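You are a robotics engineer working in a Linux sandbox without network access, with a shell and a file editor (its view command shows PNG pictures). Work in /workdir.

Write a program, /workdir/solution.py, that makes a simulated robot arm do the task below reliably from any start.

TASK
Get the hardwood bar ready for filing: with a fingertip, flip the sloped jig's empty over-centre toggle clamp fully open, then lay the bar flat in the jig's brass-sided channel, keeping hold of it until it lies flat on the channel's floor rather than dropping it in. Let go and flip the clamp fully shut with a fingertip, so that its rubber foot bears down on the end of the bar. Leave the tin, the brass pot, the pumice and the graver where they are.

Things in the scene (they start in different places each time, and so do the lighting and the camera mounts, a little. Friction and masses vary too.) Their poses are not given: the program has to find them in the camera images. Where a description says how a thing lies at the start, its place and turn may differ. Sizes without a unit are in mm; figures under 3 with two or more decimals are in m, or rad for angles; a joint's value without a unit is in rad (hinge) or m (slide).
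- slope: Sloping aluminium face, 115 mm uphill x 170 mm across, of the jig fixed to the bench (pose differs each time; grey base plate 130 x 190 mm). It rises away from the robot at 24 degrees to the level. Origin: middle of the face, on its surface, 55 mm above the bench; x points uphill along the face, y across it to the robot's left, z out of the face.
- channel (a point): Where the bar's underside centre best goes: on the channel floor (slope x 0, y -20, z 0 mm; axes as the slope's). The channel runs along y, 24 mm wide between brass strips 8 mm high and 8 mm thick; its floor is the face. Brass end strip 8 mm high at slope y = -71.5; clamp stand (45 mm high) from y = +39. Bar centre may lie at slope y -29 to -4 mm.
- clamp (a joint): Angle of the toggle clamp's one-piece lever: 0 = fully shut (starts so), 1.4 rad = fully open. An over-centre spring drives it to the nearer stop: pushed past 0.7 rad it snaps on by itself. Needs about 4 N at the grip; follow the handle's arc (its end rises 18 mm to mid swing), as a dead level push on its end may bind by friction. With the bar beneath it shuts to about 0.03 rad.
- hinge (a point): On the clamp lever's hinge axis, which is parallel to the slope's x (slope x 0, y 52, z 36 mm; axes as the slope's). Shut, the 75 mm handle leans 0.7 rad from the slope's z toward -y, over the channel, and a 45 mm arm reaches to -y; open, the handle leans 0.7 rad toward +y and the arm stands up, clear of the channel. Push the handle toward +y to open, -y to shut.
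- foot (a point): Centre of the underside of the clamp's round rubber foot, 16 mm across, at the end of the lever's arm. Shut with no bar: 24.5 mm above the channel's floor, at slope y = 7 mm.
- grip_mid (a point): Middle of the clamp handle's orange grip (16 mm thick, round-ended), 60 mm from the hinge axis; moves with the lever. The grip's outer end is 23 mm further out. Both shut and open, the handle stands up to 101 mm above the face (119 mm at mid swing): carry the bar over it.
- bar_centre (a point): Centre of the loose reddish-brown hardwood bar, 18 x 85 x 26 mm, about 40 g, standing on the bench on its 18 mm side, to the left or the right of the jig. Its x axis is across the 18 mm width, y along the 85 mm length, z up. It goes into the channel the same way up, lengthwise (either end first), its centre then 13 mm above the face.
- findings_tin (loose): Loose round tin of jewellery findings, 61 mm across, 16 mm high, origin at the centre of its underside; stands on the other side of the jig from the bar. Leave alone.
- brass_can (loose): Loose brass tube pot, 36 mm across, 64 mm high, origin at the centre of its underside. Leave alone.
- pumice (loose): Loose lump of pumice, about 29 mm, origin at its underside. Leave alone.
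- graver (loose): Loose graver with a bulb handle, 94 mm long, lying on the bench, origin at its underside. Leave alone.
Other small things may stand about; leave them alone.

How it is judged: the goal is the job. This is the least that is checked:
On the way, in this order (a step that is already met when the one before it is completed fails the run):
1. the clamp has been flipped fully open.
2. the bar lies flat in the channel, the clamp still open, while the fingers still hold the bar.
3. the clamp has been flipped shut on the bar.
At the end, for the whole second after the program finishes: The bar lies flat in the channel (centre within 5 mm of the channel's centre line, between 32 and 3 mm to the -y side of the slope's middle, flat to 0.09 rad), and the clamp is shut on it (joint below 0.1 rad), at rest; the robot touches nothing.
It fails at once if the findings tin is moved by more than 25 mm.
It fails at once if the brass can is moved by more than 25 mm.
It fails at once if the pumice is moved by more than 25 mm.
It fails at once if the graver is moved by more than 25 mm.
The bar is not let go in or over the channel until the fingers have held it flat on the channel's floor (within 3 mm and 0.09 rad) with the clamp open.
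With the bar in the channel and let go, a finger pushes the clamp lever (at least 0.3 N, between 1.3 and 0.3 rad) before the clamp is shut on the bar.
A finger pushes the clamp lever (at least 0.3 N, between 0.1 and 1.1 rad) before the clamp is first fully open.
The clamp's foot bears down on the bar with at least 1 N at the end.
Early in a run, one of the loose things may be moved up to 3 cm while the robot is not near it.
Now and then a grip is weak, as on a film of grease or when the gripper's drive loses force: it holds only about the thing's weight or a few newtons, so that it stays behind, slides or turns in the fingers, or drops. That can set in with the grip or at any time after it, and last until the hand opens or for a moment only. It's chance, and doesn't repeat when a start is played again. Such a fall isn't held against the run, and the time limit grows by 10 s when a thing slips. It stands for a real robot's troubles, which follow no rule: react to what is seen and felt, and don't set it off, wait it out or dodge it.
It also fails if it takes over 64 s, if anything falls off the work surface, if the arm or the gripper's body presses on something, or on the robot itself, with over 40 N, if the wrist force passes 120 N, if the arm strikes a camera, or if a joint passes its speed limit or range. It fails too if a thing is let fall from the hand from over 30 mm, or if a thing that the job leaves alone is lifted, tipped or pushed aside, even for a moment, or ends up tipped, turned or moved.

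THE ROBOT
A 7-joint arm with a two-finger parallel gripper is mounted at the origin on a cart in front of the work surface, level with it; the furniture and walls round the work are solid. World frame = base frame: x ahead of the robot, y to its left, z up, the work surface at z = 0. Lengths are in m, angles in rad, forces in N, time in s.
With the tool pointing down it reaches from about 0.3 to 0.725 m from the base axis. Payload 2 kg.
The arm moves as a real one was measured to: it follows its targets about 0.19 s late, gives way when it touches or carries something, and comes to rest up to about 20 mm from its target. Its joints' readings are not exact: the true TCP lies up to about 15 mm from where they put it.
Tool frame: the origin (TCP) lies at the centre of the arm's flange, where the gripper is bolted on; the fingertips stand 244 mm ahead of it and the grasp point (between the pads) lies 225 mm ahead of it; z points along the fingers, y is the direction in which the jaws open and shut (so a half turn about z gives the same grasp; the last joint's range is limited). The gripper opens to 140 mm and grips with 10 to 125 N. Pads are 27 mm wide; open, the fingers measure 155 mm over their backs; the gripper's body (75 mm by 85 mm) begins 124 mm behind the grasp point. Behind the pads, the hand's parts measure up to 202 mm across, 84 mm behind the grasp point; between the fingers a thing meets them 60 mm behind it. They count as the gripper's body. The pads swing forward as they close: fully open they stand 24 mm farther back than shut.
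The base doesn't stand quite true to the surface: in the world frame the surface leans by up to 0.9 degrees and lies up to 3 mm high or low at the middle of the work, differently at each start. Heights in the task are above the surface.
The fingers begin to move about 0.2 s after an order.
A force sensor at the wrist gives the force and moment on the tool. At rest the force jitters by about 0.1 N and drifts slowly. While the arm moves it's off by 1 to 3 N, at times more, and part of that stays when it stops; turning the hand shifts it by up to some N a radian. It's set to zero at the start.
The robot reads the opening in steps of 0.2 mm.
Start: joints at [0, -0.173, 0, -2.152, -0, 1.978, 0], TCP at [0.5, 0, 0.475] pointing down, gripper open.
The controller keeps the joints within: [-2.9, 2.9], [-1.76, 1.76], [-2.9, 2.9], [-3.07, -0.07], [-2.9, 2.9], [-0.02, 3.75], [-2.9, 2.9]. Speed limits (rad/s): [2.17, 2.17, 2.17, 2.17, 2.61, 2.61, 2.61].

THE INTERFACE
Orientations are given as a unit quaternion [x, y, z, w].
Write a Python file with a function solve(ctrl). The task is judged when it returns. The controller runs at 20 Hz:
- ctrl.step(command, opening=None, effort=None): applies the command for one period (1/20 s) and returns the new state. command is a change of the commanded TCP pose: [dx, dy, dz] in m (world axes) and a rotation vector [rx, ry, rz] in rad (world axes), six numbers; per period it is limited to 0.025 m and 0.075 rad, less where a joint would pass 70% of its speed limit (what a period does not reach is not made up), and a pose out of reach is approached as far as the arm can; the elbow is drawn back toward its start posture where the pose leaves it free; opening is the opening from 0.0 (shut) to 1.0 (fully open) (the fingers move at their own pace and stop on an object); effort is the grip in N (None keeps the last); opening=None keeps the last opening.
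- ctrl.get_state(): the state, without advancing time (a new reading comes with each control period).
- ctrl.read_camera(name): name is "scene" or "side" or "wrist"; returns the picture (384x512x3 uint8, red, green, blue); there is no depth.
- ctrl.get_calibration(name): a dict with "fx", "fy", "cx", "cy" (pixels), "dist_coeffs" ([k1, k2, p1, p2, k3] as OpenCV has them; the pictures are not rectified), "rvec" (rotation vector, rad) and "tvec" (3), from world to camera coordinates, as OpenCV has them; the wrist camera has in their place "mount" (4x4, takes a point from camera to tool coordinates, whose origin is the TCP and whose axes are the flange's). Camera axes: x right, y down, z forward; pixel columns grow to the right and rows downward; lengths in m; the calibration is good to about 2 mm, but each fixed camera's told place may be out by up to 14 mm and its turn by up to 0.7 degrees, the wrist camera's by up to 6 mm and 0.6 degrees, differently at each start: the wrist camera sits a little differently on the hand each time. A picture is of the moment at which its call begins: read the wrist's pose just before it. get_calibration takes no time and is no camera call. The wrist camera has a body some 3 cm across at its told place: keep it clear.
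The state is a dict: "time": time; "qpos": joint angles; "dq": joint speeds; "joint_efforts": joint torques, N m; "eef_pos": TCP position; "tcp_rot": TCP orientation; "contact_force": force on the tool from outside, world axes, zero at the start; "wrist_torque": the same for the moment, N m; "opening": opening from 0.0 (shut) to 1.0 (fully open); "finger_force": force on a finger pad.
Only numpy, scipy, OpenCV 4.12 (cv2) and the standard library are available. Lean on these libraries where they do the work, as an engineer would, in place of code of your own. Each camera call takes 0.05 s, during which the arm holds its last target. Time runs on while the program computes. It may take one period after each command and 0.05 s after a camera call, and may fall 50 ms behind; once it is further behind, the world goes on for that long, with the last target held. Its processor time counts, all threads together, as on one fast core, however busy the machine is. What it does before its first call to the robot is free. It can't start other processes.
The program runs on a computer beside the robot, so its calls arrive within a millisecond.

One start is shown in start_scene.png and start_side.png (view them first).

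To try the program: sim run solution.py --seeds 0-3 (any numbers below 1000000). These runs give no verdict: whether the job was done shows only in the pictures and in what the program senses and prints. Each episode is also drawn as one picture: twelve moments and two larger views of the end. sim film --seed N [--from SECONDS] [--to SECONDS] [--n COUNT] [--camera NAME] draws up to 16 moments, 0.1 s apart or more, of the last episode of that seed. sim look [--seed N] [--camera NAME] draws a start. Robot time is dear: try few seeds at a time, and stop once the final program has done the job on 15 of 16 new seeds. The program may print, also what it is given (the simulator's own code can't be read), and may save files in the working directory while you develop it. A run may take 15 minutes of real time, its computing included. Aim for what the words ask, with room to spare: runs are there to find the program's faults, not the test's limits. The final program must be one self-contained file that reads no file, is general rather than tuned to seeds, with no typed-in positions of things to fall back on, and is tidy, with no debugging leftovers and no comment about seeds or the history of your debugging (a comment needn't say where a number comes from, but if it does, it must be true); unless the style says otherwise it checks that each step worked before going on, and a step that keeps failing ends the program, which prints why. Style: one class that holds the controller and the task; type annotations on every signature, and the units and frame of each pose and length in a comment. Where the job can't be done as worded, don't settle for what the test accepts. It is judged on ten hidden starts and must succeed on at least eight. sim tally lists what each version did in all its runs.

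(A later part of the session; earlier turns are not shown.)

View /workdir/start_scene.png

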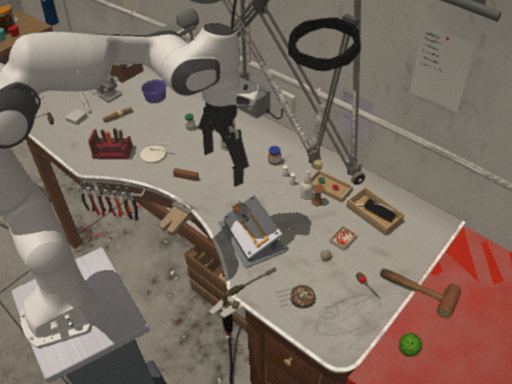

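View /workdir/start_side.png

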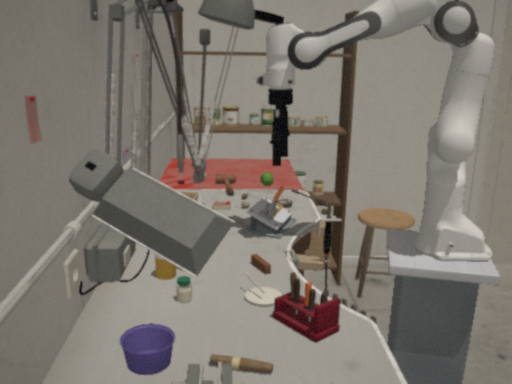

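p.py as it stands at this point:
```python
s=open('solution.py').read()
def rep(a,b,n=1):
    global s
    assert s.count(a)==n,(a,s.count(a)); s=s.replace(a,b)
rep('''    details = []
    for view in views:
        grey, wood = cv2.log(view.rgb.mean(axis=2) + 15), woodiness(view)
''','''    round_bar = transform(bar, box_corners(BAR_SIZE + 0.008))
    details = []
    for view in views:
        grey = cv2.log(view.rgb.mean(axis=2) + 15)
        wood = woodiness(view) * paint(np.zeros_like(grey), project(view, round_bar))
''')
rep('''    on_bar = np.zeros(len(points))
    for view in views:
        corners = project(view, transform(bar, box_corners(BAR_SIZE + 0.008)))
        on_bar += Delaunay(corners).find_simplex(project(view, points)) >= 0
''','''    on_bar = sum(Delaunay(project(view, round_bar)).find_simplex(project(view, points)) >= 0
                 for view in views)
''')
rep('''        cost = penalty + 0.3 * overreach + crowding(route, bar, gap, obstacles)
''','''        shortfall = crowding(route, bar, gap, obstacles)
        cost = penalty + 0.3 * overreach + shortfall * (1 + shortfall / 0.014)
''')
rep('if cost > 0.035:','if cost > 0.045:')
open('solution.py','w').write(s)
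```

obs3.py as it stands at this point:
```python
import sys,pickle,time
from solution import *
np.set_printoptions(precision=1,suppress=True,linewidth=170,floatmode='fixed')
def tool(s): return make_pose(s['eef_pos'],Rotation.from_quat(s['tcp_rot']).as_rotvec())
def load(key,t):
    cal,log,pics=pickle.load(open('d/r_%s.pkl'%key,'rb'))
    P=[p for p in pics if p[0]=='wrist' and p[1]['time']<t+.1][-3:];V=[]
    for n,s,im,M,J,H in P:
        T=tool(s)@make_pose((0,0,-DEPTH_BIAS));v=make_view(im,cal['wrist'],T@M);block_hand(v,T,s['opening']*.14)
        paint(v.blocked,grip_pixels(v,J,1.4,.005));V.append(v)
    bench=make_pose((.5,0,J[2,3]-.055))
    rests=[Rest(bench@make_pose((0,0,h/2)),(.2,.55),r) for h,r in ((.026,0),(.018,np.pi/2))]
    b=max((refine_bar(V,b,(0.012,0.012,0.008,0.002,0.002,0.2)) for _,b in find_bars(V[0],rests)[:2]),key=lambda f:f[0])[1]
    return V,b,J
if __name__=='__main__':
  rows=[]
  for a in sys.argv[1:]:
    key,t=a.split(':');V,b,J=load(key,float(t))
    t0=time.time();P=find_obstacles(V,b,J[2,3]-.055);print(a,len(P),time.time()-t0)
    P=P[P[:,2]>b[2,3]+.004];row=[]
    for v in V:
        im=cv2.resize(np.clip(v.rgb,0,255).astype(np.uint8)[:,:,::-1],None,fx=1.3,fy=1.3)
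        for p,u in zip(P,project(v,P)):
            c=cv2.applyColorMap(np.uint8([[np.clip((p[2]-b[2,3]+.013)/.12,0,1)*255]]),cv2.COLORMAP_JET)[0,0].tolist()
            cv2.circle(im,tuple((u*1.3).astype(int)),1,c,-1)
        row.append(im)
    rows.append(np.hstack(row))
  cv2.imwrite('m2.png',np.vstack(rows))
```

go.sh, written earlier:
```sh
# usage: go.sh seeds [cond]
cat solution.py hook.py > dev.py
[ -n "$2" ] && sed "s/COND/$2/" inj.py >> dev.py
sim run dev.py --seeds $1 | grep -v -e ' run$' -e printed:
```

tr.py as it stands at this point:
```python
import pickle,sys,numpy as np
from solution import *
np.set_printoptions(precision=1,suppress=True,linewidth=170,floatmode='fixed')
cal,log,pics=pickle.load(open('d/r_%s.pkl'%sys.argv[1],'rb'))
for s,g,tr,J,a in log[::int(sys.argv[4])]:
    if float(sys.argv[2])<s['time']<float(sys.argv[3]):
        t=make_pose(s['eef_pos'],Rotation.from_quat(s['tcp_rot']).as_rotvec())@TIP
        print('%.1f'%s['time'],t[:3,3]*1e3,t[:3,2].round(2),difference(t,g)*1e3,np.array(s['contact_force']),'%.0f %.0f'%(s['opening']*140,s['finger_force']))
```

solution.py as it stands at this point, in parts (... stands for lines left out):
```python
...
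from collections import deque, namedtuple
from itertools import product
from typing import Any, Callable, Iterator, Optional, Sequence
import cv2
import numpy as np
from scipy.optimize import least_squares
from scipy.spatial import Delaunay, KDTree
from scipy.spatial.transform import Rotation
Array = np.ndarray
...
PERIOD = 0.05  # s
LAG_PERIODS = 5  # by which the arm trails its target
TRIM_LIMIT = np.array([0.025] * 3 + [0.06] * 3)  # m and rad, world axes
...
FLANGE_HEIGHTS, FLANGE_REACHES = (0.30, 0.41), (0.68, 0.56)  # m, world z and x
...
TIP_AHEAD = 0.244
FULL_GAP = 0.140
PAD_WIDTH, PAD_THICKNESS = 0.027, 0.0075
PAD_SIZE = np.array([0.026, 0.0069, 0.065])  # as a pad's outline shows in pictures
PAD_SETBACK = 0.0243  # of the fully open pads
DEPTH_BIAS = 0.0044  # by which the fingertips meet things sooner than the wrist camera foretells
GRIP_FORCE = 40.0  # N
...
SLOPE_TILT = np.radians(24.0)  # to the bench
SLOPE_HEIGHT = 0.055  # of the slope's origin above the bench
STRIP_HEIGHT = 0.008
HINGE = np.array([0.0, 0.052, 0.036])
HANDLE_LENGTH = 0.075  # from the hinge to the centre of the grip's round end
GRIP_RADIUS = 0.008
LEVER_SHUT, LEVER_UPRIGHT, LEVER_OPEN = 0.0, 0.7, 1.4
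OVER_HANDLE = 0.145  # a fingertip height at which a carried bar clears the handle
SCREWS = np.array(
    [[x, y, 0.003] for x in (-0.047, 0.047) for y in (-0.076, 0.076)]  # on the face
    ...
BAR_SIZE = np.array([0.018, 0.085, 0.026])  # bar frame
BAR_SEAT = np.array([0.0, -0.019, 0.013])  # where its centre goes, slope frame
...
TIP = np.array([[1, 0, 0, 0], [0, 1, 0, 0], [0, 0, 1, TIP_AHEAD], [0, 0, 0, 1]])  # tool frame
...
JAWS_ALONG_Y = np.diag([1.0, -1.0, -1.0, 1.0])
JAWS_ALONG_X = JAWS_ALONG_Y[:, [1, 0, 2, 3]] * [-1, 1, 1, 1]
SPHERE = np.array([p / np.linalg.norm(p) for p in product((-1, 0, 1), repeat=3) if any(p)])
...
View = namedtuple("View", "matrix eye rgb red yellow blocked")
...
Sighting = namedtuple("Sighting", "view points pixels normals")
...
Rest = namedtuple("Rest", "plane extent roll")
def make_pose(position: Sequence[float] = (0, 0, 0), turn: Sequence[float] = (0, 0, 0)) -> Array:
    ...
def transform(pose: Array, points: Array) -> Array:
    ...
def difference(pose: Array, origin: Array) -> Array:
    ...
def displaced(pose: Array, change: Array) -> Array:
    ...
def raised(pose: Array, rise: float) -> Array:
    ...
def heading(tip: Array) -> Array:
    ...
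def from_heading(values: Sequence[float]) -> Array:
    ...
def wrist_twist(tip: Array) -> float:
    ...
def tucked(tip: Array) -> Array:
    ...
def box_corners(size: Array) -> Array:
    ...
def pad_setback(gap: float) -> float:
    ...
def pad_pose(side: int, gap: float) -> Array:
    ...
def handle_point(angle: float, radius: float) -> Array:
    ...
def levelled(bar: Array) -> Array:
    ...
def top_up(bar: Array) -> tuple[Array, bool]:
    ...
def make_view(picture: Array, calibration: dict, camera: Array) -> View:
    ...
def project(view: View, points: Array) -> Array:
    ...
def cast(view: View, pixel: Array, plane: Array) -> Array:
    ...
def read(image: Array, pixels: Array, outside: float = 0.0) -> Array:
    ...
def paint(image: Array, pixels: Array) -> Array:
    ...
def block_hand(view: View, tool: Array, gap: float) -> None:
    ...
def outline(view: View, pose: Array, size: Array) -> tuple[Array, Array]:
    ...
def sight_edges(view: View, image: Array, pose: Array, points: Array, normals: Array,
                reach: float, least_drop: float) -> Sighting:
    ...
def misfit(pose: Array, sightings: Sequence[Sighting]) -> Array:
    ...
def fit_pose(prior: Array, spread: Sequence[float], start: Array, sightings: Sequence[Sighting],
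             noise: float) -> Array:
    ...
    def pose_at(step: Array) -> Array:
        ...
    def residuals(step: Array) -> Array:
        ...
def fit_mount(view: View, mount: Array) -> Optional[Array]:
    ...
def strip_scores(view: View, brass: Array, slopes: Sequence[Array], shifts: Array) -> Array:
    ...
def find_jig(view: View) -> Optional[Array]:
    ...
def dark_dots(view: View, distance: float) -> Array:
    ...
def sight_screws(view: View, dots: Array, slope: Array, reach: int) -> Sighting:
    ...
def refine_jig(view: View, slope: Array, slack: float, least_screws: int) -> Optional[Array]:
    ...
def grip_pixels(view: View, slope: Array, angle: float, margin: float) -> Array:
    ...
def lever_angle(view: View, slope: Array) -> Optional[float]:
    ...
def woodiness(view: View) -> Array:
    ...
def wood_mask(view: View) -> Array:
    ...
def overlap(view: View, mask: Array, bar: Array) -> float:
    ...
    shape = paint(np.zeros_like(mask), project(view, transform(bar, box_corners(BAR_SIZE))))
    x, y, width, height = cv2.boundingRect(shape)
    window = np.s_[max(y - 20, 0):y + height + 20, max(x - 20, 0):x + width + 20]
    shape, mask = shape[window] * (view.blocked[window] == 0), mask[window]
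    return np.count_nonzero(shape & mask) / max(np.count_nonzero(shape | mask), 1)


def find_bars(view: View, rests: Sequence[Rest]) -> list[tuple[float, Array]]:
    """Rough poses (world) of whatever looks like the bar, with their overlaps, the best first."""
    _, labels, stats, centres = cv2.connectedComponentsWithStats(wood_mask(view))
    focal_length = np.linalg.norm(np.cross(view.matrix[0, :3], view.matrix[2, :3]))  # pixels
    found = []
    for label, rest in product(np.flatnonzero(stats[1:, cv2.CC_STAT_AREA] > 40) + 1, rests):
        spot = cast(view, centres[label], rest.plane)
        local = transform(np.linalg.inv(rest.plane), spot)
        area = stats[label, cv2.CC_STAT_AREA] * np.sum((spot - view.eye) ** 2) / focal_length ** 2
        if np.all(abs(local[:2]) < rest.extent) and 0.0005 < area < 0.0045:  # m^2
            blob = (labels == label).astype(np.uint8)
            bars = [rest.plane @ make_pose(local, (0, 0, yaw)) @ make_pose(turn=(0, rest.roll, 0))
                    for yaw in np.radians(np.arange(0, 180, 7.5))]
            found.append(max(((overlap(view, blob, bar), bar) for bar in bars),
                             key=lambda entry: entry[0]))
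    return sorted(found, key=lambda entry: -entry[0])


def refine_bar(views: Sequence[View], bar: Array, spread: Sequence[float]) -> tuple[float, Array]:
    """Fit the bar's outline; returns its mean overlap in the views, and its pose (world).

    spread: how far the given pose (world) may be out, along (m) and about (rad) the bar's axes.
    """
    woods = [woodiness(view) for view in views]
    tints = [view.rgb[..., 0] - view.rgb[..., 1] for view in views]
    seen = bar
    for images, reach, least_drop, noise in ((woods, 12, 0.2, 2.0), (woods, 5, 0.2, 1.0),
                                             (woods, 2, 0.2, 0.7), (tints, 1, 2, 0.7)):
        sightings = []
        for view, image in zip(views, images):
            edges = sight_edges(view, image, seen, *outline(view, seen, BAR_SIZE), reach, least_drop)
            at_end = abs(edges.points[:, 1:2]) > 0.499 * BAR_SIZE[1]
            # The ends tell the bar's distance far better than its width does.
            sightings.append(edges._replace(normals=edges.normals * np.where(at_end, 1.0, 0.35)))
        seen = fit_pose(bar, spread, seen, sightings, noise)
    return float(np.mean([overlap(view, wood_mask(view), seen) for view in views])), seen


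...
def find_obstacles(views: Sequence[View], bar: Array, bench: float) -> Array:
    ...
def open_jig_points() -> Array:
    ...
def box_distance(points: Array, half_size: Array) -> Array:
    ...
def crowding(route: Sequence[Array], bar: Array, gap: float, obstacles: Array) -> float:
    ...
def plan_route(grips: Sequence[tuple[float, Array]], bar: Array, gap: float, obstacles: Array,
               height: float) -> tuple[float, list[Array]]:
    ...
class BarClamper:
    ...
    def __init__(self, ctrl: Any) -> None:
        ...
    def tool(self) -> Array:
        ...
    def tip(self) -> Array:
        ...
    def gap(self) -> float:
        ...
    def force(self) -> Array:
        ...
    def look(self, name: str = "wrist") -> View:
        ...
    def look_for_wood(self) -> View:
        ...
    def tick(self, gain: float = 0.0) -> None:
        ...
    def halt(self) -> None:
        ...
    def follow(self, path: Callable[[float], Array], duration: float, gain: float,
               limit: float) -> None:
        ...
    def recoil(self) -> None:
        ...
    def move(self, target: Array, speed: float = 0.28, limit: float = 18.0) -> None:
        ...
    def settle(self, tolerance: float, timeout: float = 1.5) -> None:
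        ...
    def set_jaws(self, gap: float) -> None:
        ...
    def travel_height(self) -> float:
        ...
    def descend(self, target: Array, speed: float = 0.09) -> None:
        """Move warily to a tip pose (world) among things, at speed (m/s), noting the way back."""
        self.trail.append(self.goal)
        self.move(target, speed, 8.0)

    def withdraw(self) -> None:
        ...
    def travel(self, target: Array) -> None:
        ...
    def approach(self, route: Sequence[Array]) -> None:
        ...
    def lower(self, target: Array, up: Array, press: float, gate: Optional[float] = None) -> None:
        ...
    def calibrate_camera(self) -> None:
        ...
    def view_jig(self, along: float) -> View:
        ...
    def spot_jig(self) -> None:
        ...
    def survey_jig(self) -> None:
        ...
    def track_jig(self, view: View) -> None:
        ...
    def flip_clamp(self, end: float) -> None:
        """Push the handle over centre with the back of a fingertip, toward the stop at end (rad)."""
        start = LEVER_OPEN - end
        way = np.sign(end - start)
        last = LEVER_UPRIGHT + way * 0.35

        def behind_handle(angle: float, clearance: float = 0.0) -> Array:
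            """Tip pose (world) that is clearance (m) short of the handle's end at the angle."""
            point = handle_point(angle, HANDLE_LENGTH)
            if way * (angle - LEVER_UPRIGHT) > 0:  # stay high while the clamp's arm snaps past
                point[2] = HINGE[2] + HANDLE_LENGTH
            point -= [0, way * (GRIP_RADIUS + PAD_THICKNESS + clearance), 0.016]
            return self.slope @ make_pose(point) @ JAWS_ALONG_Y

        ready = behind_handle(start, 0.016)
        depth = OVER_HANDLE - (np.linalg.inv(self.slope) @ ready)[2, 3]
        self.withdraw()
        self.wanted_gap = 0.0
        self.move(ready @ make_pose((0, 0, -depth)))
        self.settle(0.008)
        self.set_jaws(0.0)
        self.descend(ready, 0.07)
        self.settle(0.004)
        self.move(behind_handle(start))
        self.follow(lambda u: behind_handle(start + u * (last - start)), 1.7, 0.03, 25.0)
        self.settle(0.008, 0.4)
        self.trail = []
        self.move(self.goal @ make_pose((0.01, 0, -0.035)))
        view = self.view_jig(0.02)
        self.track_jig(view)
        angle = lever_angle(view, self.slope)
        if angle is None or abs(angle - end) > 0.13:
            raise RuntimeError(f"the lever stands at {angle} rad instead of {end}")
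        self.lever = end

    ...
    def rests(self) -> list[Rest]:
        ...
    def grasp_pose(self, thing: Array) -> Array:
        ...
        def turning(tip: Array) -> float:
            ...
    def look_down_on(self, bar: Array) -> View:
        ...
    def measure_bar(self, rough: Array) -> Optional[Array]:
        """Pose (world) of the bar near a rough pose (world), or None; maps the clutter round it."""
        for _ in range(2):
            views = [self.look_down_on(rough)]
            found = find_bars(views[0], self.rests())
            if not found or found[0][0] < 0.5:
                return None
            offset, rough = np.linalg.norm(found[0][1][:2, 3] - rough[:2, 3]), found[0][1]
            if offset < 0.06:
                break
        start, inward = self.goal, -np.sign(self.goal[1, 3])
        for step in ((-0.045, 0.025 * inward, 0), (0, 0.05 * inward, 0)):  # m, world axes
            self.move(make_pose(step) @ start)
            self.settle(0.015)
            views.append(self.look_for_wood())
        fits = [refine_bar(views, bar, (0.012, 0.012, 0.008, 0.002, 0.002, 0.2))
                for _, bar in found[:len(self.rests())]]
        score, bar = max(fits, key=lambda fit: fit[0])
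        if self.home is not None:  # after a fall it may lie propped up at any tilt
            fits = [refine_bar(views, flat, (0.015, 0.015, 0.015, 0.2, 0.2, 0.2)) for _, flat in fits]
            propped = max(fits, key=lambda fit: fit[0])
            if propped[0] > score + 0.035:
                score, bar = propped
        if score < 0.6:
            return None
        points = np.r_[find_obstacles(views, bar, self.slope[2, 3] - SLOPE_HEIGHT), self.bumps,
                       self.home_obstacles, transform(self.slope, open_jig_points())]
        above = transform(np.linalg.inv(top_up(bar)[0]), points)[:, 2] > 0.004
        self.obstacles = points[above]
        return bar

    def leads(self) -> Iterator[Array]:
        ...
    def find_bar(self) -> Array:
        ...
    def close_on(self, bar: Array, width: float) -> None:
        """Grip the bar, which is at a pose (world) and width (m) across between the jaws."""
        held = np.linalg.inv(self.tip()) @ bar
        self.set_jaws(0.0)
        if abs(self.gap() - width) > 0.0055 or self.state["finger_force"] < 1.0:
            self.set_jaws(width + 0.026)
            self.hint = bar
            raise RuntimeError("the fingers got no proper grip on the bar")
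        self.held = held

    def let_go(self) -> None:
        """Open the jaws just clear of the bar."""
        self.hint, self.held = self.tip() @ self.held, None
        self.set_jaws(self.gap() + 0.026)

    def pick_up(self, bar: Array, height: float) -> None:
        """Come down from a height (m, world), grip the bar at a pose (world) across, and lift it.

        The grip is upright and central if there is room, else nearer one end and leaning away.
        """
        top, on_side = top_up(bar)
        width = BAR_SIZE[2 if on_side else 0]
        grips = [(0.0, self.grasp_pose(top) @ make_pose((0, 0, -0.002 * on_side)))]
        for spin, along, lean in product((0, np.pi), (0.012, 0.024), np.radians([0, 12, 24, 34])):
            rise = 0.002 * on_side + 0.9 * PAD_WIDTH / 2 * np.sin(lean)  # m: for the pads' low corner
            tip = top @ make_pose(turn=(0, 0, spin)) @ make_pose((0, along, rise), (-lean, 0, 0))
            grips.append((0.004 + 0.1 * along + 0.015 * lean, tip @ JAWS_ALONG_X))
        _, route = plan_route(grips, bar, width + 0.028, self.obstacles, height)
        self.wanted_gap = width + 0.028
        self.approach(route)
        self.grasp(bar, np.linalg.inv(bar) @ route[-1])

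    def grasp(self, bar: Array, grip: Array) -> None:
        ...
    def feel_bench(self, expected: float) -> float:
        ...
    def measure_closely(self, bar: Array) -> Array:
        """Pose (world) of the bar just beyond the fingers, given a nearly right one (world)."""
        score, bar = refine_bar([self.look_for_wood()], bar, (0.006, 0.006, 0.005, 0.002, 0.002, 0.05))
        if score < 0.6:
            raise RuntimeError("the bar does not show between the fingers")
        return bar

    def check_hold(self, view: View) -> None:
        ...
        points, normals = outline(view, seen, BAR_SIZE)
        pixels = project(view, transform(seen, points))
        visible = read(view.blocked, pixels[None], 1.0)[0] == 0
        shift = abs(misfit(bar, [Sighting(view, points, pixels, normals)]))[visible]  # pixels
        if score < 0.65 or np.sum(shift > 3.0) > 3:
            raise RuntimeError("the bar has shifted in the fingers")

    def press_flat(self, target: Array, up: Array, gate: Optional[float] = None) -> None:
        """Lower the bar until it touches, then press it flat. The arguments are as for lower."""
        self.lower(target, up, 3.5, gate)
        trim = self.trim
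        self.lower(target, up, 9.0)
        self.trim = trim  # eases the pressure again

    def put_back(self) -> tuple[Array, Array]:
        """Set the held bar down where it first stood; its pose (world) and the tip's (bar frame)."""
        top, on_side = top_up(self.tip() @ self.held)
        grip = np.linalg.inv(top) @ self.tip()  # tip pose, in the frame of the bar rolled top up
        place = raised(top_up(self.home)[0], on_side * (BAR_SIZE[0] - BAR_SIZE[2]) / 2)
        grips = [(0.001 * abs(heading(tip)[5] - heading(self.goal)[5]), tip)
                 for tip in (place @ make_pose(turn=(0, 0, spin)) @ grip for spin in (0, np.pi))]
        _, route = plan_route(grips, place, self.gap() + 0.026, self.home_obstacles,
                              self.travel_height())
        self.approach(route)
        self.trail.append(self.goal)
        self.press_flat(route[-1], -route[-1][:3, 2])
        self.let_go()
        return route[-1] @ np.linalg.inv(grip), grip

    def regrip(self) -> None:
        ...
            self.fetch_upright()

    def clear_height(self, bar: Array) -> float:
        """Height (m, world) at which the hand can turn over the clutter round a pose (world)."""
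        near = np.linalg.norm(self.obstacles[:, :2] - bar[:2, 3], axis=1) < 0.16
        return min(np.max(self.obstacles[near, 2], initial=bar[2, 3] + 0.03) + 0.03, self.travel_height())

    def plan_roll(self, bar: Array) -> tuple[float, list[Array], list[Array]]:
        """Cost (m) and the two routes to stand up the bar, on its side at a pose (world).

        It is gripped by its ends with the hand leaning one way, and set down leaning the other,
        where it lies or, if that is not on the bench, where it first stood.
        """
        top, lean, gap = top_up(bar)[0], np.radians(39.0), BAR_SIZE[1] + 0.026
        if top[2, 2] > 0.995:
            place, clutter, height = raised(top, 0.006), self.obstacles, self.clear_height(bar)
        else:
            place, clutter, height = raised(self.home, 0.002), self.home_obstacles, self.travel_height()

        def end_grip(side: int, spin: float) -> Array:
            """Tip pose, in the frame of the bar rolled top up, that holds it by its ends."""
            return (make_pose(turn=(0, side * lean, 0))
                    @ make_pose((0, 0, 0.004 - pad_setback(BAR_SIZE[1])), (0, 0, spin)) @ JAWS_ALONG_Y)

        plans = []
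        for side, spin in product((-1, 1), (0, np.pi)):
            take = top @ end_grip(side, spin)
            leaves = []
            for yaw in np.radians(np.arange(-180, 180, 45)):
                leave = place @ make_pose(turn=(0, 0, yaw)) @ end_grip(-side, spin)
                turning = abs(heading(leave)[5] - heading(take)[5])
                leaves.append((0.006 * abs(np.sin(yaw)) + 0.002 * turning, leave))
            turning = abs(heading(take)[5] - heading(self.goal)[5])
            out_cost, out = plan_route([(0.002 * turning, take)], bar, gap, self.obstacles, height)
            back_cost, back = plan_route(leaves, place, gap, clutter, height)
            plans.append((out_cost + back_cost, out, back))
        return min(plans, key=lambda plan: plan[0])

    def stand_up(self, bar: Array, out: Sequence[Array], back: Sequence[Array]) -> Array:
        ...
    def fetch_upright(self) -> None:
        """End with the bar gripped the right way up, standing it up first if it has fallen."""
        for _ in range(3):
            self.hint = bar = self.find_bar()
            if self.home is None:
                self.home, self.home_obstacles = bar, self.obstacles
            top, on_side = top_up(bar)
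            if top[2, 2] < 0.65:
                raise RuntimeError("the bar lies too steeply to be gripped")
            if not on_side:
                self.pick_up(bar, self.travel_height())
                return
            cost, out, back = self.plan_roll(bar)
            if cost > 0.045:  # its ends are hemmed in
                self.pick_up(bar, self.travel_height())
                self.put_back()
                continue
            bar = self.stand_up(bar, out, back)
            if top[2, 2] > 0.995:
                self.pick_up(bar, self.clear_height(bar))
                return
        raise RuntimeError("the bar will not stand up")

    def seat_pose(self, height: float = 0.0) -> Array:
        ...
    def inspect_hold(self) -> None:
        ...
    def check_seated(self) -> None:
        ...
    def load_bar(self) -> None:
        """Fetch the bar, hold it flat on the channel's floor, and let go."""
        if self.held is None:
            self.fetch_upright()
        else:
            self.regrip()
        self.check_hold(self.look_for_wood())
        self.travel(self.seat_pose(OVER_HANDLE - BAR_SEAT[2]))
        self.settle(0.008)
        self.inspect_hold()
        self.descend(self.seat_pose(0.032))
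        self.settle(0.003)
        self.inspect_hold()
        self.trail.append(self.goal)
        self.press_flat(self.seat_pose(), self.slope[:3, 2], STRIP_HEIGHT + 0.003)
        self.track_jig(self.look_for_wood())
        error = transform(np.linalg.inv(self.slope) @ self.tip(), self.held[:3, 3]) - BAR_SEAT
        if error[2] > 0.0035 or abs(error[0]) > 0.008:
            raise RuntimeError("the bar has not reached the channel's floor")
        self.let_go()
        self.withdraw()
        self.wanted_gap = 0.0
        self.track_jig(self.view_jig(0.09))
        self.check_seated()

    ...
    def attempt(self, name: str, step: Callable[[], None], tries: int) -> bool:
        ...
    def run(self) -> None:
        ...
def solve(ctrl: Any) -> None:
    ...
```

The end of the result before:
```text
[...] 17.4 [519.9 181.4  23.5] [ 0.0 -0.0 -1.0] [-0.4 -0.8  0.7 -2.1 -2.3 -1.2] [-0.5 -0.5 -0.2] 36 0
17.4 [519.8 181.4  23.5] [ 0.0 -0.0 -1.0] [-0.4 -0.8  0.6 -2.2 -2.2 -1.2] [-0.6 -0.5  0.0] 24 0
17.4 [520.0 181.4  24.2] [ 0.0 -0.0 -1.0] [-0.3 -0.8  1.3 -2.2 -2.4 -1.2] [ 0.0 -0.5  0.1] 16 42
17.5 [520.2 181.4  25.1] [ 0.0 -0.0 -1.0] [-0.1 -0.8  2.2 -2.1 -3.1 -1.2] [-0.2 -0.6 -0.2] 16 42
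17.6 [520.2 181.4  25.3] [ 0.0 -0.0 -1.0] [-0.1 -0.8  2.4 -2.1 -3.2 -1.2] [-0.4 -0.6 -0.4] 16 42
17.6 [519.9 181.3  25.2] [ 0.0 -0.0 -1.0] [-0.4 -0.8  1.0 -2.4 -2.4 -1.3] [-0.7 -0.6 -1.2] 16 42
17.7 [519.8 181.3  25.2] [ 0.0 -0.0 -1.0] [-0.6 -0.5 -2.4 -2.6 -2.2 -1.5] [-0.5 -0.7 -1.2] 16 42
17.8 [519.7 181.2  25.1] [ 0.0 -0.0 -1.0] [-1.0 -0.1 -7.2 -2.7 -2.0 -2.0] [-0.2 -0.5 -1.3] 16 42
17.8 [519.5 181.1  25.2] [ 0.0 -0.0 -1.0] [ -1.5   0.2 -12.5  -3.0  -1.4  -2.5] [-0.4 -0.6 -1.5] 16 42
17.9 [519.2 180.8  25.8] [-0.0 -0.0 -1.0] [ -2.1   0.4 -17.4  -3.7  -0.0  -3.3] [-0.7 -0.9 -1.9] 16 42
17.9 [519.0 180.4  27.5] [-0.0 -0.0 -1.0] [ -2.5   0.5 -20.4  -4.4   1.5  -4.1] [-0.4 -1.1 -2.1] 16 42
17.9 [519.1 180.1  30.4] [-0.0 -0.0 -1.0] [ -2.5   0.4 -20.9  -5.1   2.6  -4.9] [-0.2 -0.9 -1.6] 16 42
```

```bash
cd /workdir && cat > p.py <<'EOF'
s=open('solution.py').read()
def rep(a,b,n=1):
    global s
    assert s.count(a)==n,(a,s.count(a)); s=s.replace(a,b)
def between(a,b,new):
    global s
    i=s.index(a); j=s.index(b,i); s=s[:i]+new+s[j:]
rep('''    _, labels, stats, centres = cv2.connectedComponentsWithStats(wood_mask(view))
    focal_length = np.linalg.norm(np.cross(view.matrix[0, :3], view.matrix[2, :3]))  # pixels
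''','''    focal_length = np.linalg.norm(np.cross(view.matrix[0, :3], view.matrix[2, :3]))  # pixels
    bridge = int(0.009 * focal_length / view.eye[2]) * 2 + 1  # pixels: over a rod in front of it
    mask = cv2.morphologyEx(wood_mask(view), cv2.MORPH_CLOSE, np.ones((bridge, bridge)))
    _, labels, stats, centres = cv2.connectedComponentsWithStats(mask)
''')
rep('''    spread: how far the given pose (world) may be out, along (m) and about (rad) the bar's axes.
    """
''','''    spread: how far the given pose (world) may be out, along (m) and about (rad) the axes of the
    bar rolled top up.
    """
    if top_up(bar)[1]:
        spread = np.take(spread, (2, 1, 0, 5, 4, 3))
''')
rep('''        self.obstacles = points[above]
''','''        _, thinned = np.unique(np.round(points[above] / 0.007), axis=0, return_index=True)
        self.obstacles = points[above][thinned]
''')
rep('''        held = np.linalg.inv(self.tip()) @ bar
        self.set_jaws(0.0)''','''        self.set_jaws(0.0)''')
rep("        self.held = held\n","        self.held = np.linalg.inv(self.tip()) @ bar\n")
rep('if error[2] > 0.0035 or','if error[2] > 0.003 or')
between('    def let_go(','    def pick_up(','''    def let_go(self, room: float = 0.026) -> None:
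        """Open the jaws by room (m), and draw the fingers slowly off the bar."""
        self.hint, self.held = self.tip() @ self.held, None
        self.set_jaws(self.gap() + room)
        self.move(self.goal @ make_pose((0, 0, -0.024)), 0.03)

''')
rep('''channel's floor")
        self.let_go()''','''channel's floor")
        self.let_go(0.04)''')
between('    def press_flat(','    def put_back(','''    def press_flat(self, target: Array) -> None:
        """Lower the bar into the channel, toward a tip pose (world), and press it flat."""
        self.trail.append(self.goal)
        self.lower(target, self.slope[:3, 2], 3.5, STRIP_HEIGHT + 0.003)
        trim = self.trim
        self.lower(target, self.slope[:3, 2], 9.0)
        self.trim = trim  # eases the pressure again

''')
rep("        self.press_flat(route[-1], -route[-1][:3, 2])\n","        self.lower(route[-1], -route[-1][:3, 2], 4.0)\n")
rep('''        self.trail.append(self.goal)
        self.press_flat(self.seat_pose(), self.slope[:3, 2], STRIP_HEIGHT + 0.003)''','''        self.press_flat(self.seat_pose())''')
rep('''            take = top @ end_grip(side, spin)
            leaves = []
''','''            take = top @ end_grip(side, spin)
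            turning = abs(heading(take)[5] - heading(self.goal)[5])
            out_cost, out = plan_route([(0.002 * turning, take)], bar, gap, self.obstacles, height)
            if out_cost >= best[0]:
                continue
            leaves = []
''')
rep('''            turning = abs(heading(take)[5] - heading(self.goal)[5])
            out_cost, out = plan_route([(0.002 * turning, take)], bar, gap, self.obstacles, height)
            back_cost, back = plan_route(leaves, place, gap, clutter, height)
            plans.append((out_cost + back_cost, out, back))
        return min(plans, key=lambda plan: plan[0])''','''            back_cost, back = plan_route(leaves, place, gap, clutter, height)
            if out_cost + back_cost < best[0]:
                best = out_cost + back_cost, out, back
        return best if best[1] else None''')
rep("        plans = []\n","        best = 0.05, [], []  # cost (m) and routes\n")
rep("return best if best[1] else None","return best[1:] if best[1] else None")
rep('''    def plan_roll(self, bar: Array) -> tuple[float, list[Array], list[Array]]:
        """Cost (m) and the two routes to stand up the bar, on its side at a pose (world).
''','''    def plan_roll(self, bar: Array) -> Optional[tuple[list[Array], list[Array]]]:
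        """The two routes to stand up the bar, on its side at a pose (world); None if hemmed in.
''')
between("            cost, out, back = self.plan_roll(bar)","        raise RuntimeError(\"the bar will not",'''            routes = self.plan_roll(bar)
            if routes is not None:
                bar = self.stand_up(bar, *routes)
                if top[2, 2] > 0.995:
                    self.pick_up(bar, self.clear_height(bar))
                    return
            elif np.linalg.norm(bar[:2, 3] - self.home[:2, 3]) > 0.02:
                self.pick_up(bar, self.travel_height())
                self.put_back()
            else:
                raise RuntimeError("there is no room to stand the bar up")
''')
rep('''        score, bar = refine_bar([self.look_for_wood()], bar, (0.006, 0.006, 0.005, 0.002, 0.002, 0.05))''',
'''        spread = (0.006, 0.006, 0.002, 0.002, 0.002, 0.05)
        score, bar = refine_bar([self.look_for_wood()], bar, spread)''')
open('solution.py','w').write(s)
EOF
python3 p.py; cat > off.py <<'EOF'
from obs3 import *
for key,t in (('2443',10.8),('2443',22.1),('7459',57.8),('7459',34.6),('6471',9.9)):
    V,b,J=load(key,t);print(key,t,b[:3,3]*1e3,top_up(b)[1],[round(overlap(v,wood_mask(v),b),2) for v in V])
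    if t==22.1:
        cal,log,pics=pickle.load(open('d/r_%s.pkl'%key,'rb'))
        n,s,im,M,J,H=min([p for p in pics if p[0]=='wrist'],key=lambda p:abs(p[1]['time']-27.1))
        T=tool(s)@make_pose((0,0,-DEPTH_BIAS));v=make_view(im,cal['wrist'],T@M);block_hand(v,T,s['opening']*.14)
        for z in (.005,.002,.001,.0005):
            r=refine_bar([v],b,(.006,.006,z,.002,.002,.05));print(z,r[0],r[1][:3,3]*1e3)
EOF
python3 off.py; ls looks | head -3; ls *.py
```

```text
2443 10.8 [ 452.4 -218.1   22.2] False [np.float64(0.86), np.float64(0.86), np.float64(0.86)]
2443 22.1 [ 452.3 -219.0   21.9] False [np.float64(0.87), np.float64(0.84), np.float64(0.86)]
0.005 0.9600746268656717 [ 457.8 -211.9   13.3]
0.002 0.9407894736842105 [ 457.5 -211.8   16.5]
0.001 0.9160142348754449 [ 456.8 -212.0   21.6]
0.0005 0.9147121535181236 [ 456.8 -212.0   21.8]
7459 57.8 [573.5 167.0  16.9] True [np.float64(0.96), np.float64(0.93), np.float64(0.99)]
7459 34.6 [602.4 113.5  18.5] True [np.float64(0.94), np.float64(0.94), np.float64(0.94)]
6471 9.9 [ 513.4 -258.8   19.8] False [np.float64(0.92), np.float64(0.93), np.float64(0.93)]
scene_0.png
scene_1.png
scene_10.png
col.py
dev.py
hook.py
ident.py
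ident2.py
inj.py
meas.py
obs.py
obs2.py
obs3.py
obs4.py
off.py
old10.py
p.py
pot.py
probe.py
probe2.py
probe3.py
scan.py
scan2.py
scan3.py
show.py
solution.py
st.py
t1.py
t10.py
t2.py
t3.py
t4.py
t5.py
t6.py
t7.py
t8.py
t9.py
task.py
tr.py
vis.py
```

```bash
cd /workdir && cat scan3.py | head -50; cat scan2.py | head -40
```

```text
import solution
from solution import *
import pickle
np.set_printoptions(precision=0,suppress=True)
cal,log,pics=pickle.load(open('d/probe.pkl','rb'));c=cal['wrist'];s=pics[0][1]
T=make_pose(s['eef_pos'],Rotation.from_quat(s['tcp_rot']).as_rotvec());A=[]
f0=solution.strip_scores;S=[]
def f(*a):
    r=f0(*a);S.append(r.max());return r
solution.strip_scores=f
for i in range(220):
    im=cv2.imread(f'looks/wrist_{i}.png')[:,:,::-1].copy();M=fit_mount(make_view(im,c,np.eye(4)),c['mount'])
    v=make_view(im,c,T@M);block_hand(v,T,.14);S.clear();J=find_jig(v)
    A.append((round(max(S),2),i,J[:2,3]*1e3,round(np.degrees(np.arctan2(J[1,0],J[0,0]))),(np.sort(S)[::-1]*100)))
A.sort(key=lambda a:a[0])
for a in A[:14]+[a for a in A[14:] if a[2][0]>675 or abs(a[2][1])>135 or abs(a[3])>18]: print(*a)
im=[cv2.imread(f'looks/wrist_{a[1]}.png') for a in A[:6]]
cv2.imwrite('m.png',np.vstack([np.hstack(im[:3]),np.hstack(im[3:])]))
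from solution import *
import pickle,subprocess,shutil,os
np.set_printoptions(precision=0,suppress=True)
cal,log,pics=pickle.load(open('d/probe.pkl','rb'));c=cal['wrist'];s=pics[0][1]
T=make_pose(s['eef_pos'],Rotation.from_quat(s['tcp_rot']).as_rotvec());A=[]
tor=np.linspace([.406,-.238,.06],[.503,-.252,.097],5)
for i in range(220):
    f=f'looks/wrist_{i}.png'
    if not os.path.exists(f): shutil.move(subprocess.check_output(f'sim look --seed {i} --camera wrist',shell=True,text=True).split()[1],f)
    im=cv2.imread(f)[:,:,::-1].copy();M=fit_mount(make_view(im,c,np.eye(4)),c['mount'])
    if M is None: print(i,'NO MOUNT');continue
    v=make_view(im,c,T@M);block_hand(v,T,.14);J=find_jig(v)
    if J is None: print(i,'NO JIG');continue
    yaw=np.degrees(np.arctan2(J[1,0],J[0,0]));A.append([*J[:2,3]*1e3,yaw])
    L=transform(np.linalg.inv(J),tor)*1e3
    if L[:,1].max()>-125: print(i,'jig',J[:2,3]*1e3,round(yaw),'torch in slope',L[-1],L[2])
    if i>=100:
      for sc,b in find_bars(v,[(make_pose((0,0,.018)),0)]):
        if sc>.6 and b[1,3]<-.18 and b[0,3]<.53: print('   bar',i,round(sc,2),b[:2,3]*1e3,round(np.degrees(np.arctan2(b[1,1],b[0,1]))%180))
A=np.array(A);print(np.percentile(A,[0,2,10,50,90,98,100],axis=0))
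```

```bash
cd /workdir && cat > scan4.py <<'EOF'
from solution import *
import old10,pickle,os
np.set_printoptions(precision=0,suppress=True)
cal,log,pics=pickle.load(open('d/probe.pkl','rb'));c=cal['wrist'];s=pics[0][1]
T=make_pose(s['eef_pos'],Rotation.from_quat(s['tcp_rot']).as_rotvec())
R=[Rest(make_pose((.5,0,.02)),(.2,.55),0)];n=[0,0,0];N=0
for i in range(220):
    if not os.path.exists(f'looks/scene_{i}.png'): continue
    im=cv2.imread(f'looks/wrist_{i}.png')[:,:,::-1].copy()
    v=make_view(im,c,T@np.array(c['mount']));block_hand(v,T,.14)
    l=cal['scene'];w=make_view(cv2.imread(f'looks/scene_{i}.png')[:,:,::-1].copy(),l,np.linalg.inv(make_pose(np.ravel(l['tvec']),l['rvec'])))
    r=[max(f(v,R)+f(w,R),key=lambda e:e[0],default=(0,np.eye(4))) for f in (old10.find_bars,find_bars)];N+=1
    if r[1][0]<.68 or np.linalg.norm(r[0][1][:2,3]-r[1][1][:2,3])>.03: print(i,[(round(a,2),b[:2,3]*1e3) for a,b in r])
print(N)
EOF
python3 scan4.py
```

```text
9 [(np.float64(0.77), array([600., 261.])), (np.float64(0.66), array([321., 299.]))]
24
```

```bash
cd /workdir && cat > p.py <<'EOF'
s=open('solution.py').read()
def rep(a,b,n=1):
    global s
    assert s.count(a)==n,(a,s.count(a)); s=s.replace(a,b)
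rep('''def find_bars(view: View, rests: Sequence[Rest]) -> list[tuple[float, Array]]:
    """Rough poses (world) of whatever looks like the bar, with their overlaps, the best first."""
''','''def find_bars(view: View, rests: Sequence[Rest], bridge: int = 1) -> list[tuple[float, Array]]:
    """Rough poses (world) of whatever looks like the bar, with their overlaps, the best first.

    Pieces less than bridge (pixels) apart count as one, as when a rod crosses in front of it.
    """
''')
rep('''    bridge = int(0.009 * focal_length / view.eye[2]) * 2 + 1  # pixels: over a rod in front of it
''','')
rep('''            found = find_bars(views[0], self.rests())
''','''            found = max((find_bars(views[0], self.rests(), bridge) for bridge in (1, 15)),
                        key=lambda entries: entries[0][0] if entries else 0.0)
''')
open('solution.py','w').write(s)
EOF
python3 p.py; sh go.sh 139,44; sh go.sh 21 'L[2]<.05 and abs(L[0])<.01 and abs(L[1])<.06'; sim tally | tail -3
```

```text
seed 139: ran (41.43 s, 2.17 s of it while the program computed)
  peaks (forces smoothed over 0.04 s; joint_speed as a share of its limit): {'wrist_N': 16.99, 'joint_speed': 0.63}
    21.1 s, lay the bar in the channel: the bar has shifted in the fingers
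    32.5 s, lay the bar in the channel: the bar has shifted in the fingers
    34.8 s, lay the bar in the channel: the hand met something on its way
    37.5 s, lay the bar in the channel: the hand met something on its way
    40.1 s, lay the bar in the channel: the hand met something on its way
    Giving up: could not lay the bar in the channel.
    saved 2443 ['6.8 lever 1.45', '10.7 plan cost 48.2 crowd 18.5 n=800 legs 3 tip in bar [ -0.0 -12.0   0.0] tilt 0 twist 1.9', '17.9 lowered [-0.1  0.3 15.8 -0.6  0.3 -0.1]', '17.9 felt -1.0', '21.1 plan cost 34.6 crowd 16.1 n=800 legs 3 tip in bar [  0.4 -12.1   2.5] tilt 0 twist 1.9', '24.8 lowered [ -0.1   0.3 -29.7  -5.7  -1.1  -1.1]', '29.3 lowered [-1.2 -0.3 17.6  0.9 -4.0 -2.8]', '29.3 felt -0.7', '32.5 plan cost 49.9 crowd 20.3 n=800 legs 3 tip in bar [ 0.4 -3.0  4.7] tilt 0 twist 1.9', '34.8 plan cost 49.9 crowd 20.3 n=800 legs 3 tip in bar [ 0.4 -3.0  4.7] tilt 0 twist 1.9', '37.5 plan cost 49.9 crowd 20.3 n=800 legs 3 tip in bar [ 0.4 -3.0  4.7] tilt 0 twist 1.9']
seed 44: ran (40.53 s, 1.23 s of it while the program computed)
  peaks (forces smoothed over 0.04 s; joint_speed as a share of its limit): {'wrist_N': 14.52, 'joint_speed': 0.46}
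    The bar is clamped in the channel.
    saved 9950 ['7.2 lever 1.45', '10.6 plan cost 66.0 crowd 19.7 n=751 legs 4 tip in bar [  0.0 -24.0   6.8] tilt 34 twist 0.3', '18.5 lowered [-1.3  0.4 13.3  0.3  2.4 -0.1]', '18.5 felt 3.5', '24.1 jig 0.003 None', '28.2 lowered [-1.3 -0.2 -1.5 -0.0 -2.4 -2.4]', '29.2 lowered [-0.6 -0.4 -0.8  3.6 -6.8 -2.2]', '33.4 jig 0.003 None', '39.1 lever -0.0']
seed 44 drawn, picture: /workdir/pics/film_37_44.png
seed 139 drawn, picture: /workdir/pics/film_37_139.png
seed 21: stopped at 64.00 s: out of time (64.0 s, 4.11 s of it while the program computed)
  peaks (forces smoothed over 0.04 s; joint_speed as a share of its limit): {'wrist_N': 10.57, 'joint_speed': 0.62}
    29.8 s, lay the bar in the channel: the bar slipped out of the fingers
    47.5 s, lay the bar in the channel: the fingers got no proper grip on the bar
    saved 7450 ['7.0 lever 1.45', '10.7 plan cost 71.2 crowd 21.4 n=738 legs 4 tip in bar [ 0.0 24.0  6.8] tilt 34 twist 2.2', '21.4 lowered [ 0.3 -0.2 14.5 -0.6 -1.2  0.8]', '21.4 felt 1.6', '36.9 plan cost 87.1 crowd 28.0 n=1864 legs 3 tip in bar [2.9 0.0 2.3] tilt 39 twist 0.0', '36.9 plan cost 4.7 crowd 0.0 n=1864 legs 4 tip in bar [ 2.9 -0.0 -2.3] tilt 39 twist 0.0', '36.9 plan cost 21.5 crowd 8.0 n=1864 legs 3 tip in bar [-1.7 -1.7 -2.9] tilt 39 twist 2.4', '53.8 plan cost 87.2 crowd 28.0 n=1759 legs 3 tip in bar [ 2.9 -0.0  2.3] tilt 39 twist 0.0', '53.8 plan cost 4.8 crowd 0.0 n=1759 legs 4 tip in bar [ 2.9 -0.0 -2.3] tilt 39 twist 0.0', '53.8 plan cost 21.5 crowd 8.0 n=1759 legs 3 tip in bar [-1.7  1.7 -2.9] tilt 39 twist 2.3']
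seed 21 drawn, picture: /workdir/pics/film_38_21.png
version 15, dev.py: 2 runs, on seeds 44,139; peak wrist force 17 N, highest fall 8 mm, largest shift of a thing to be left alone 0 mm
version 16, dev.py: 1 runs, on seeds 21; peak wrist force 11 N, highest fall 16 mm, largest shift of a thing to be left alone 21 mm
The program as it stands hasn't run.
```

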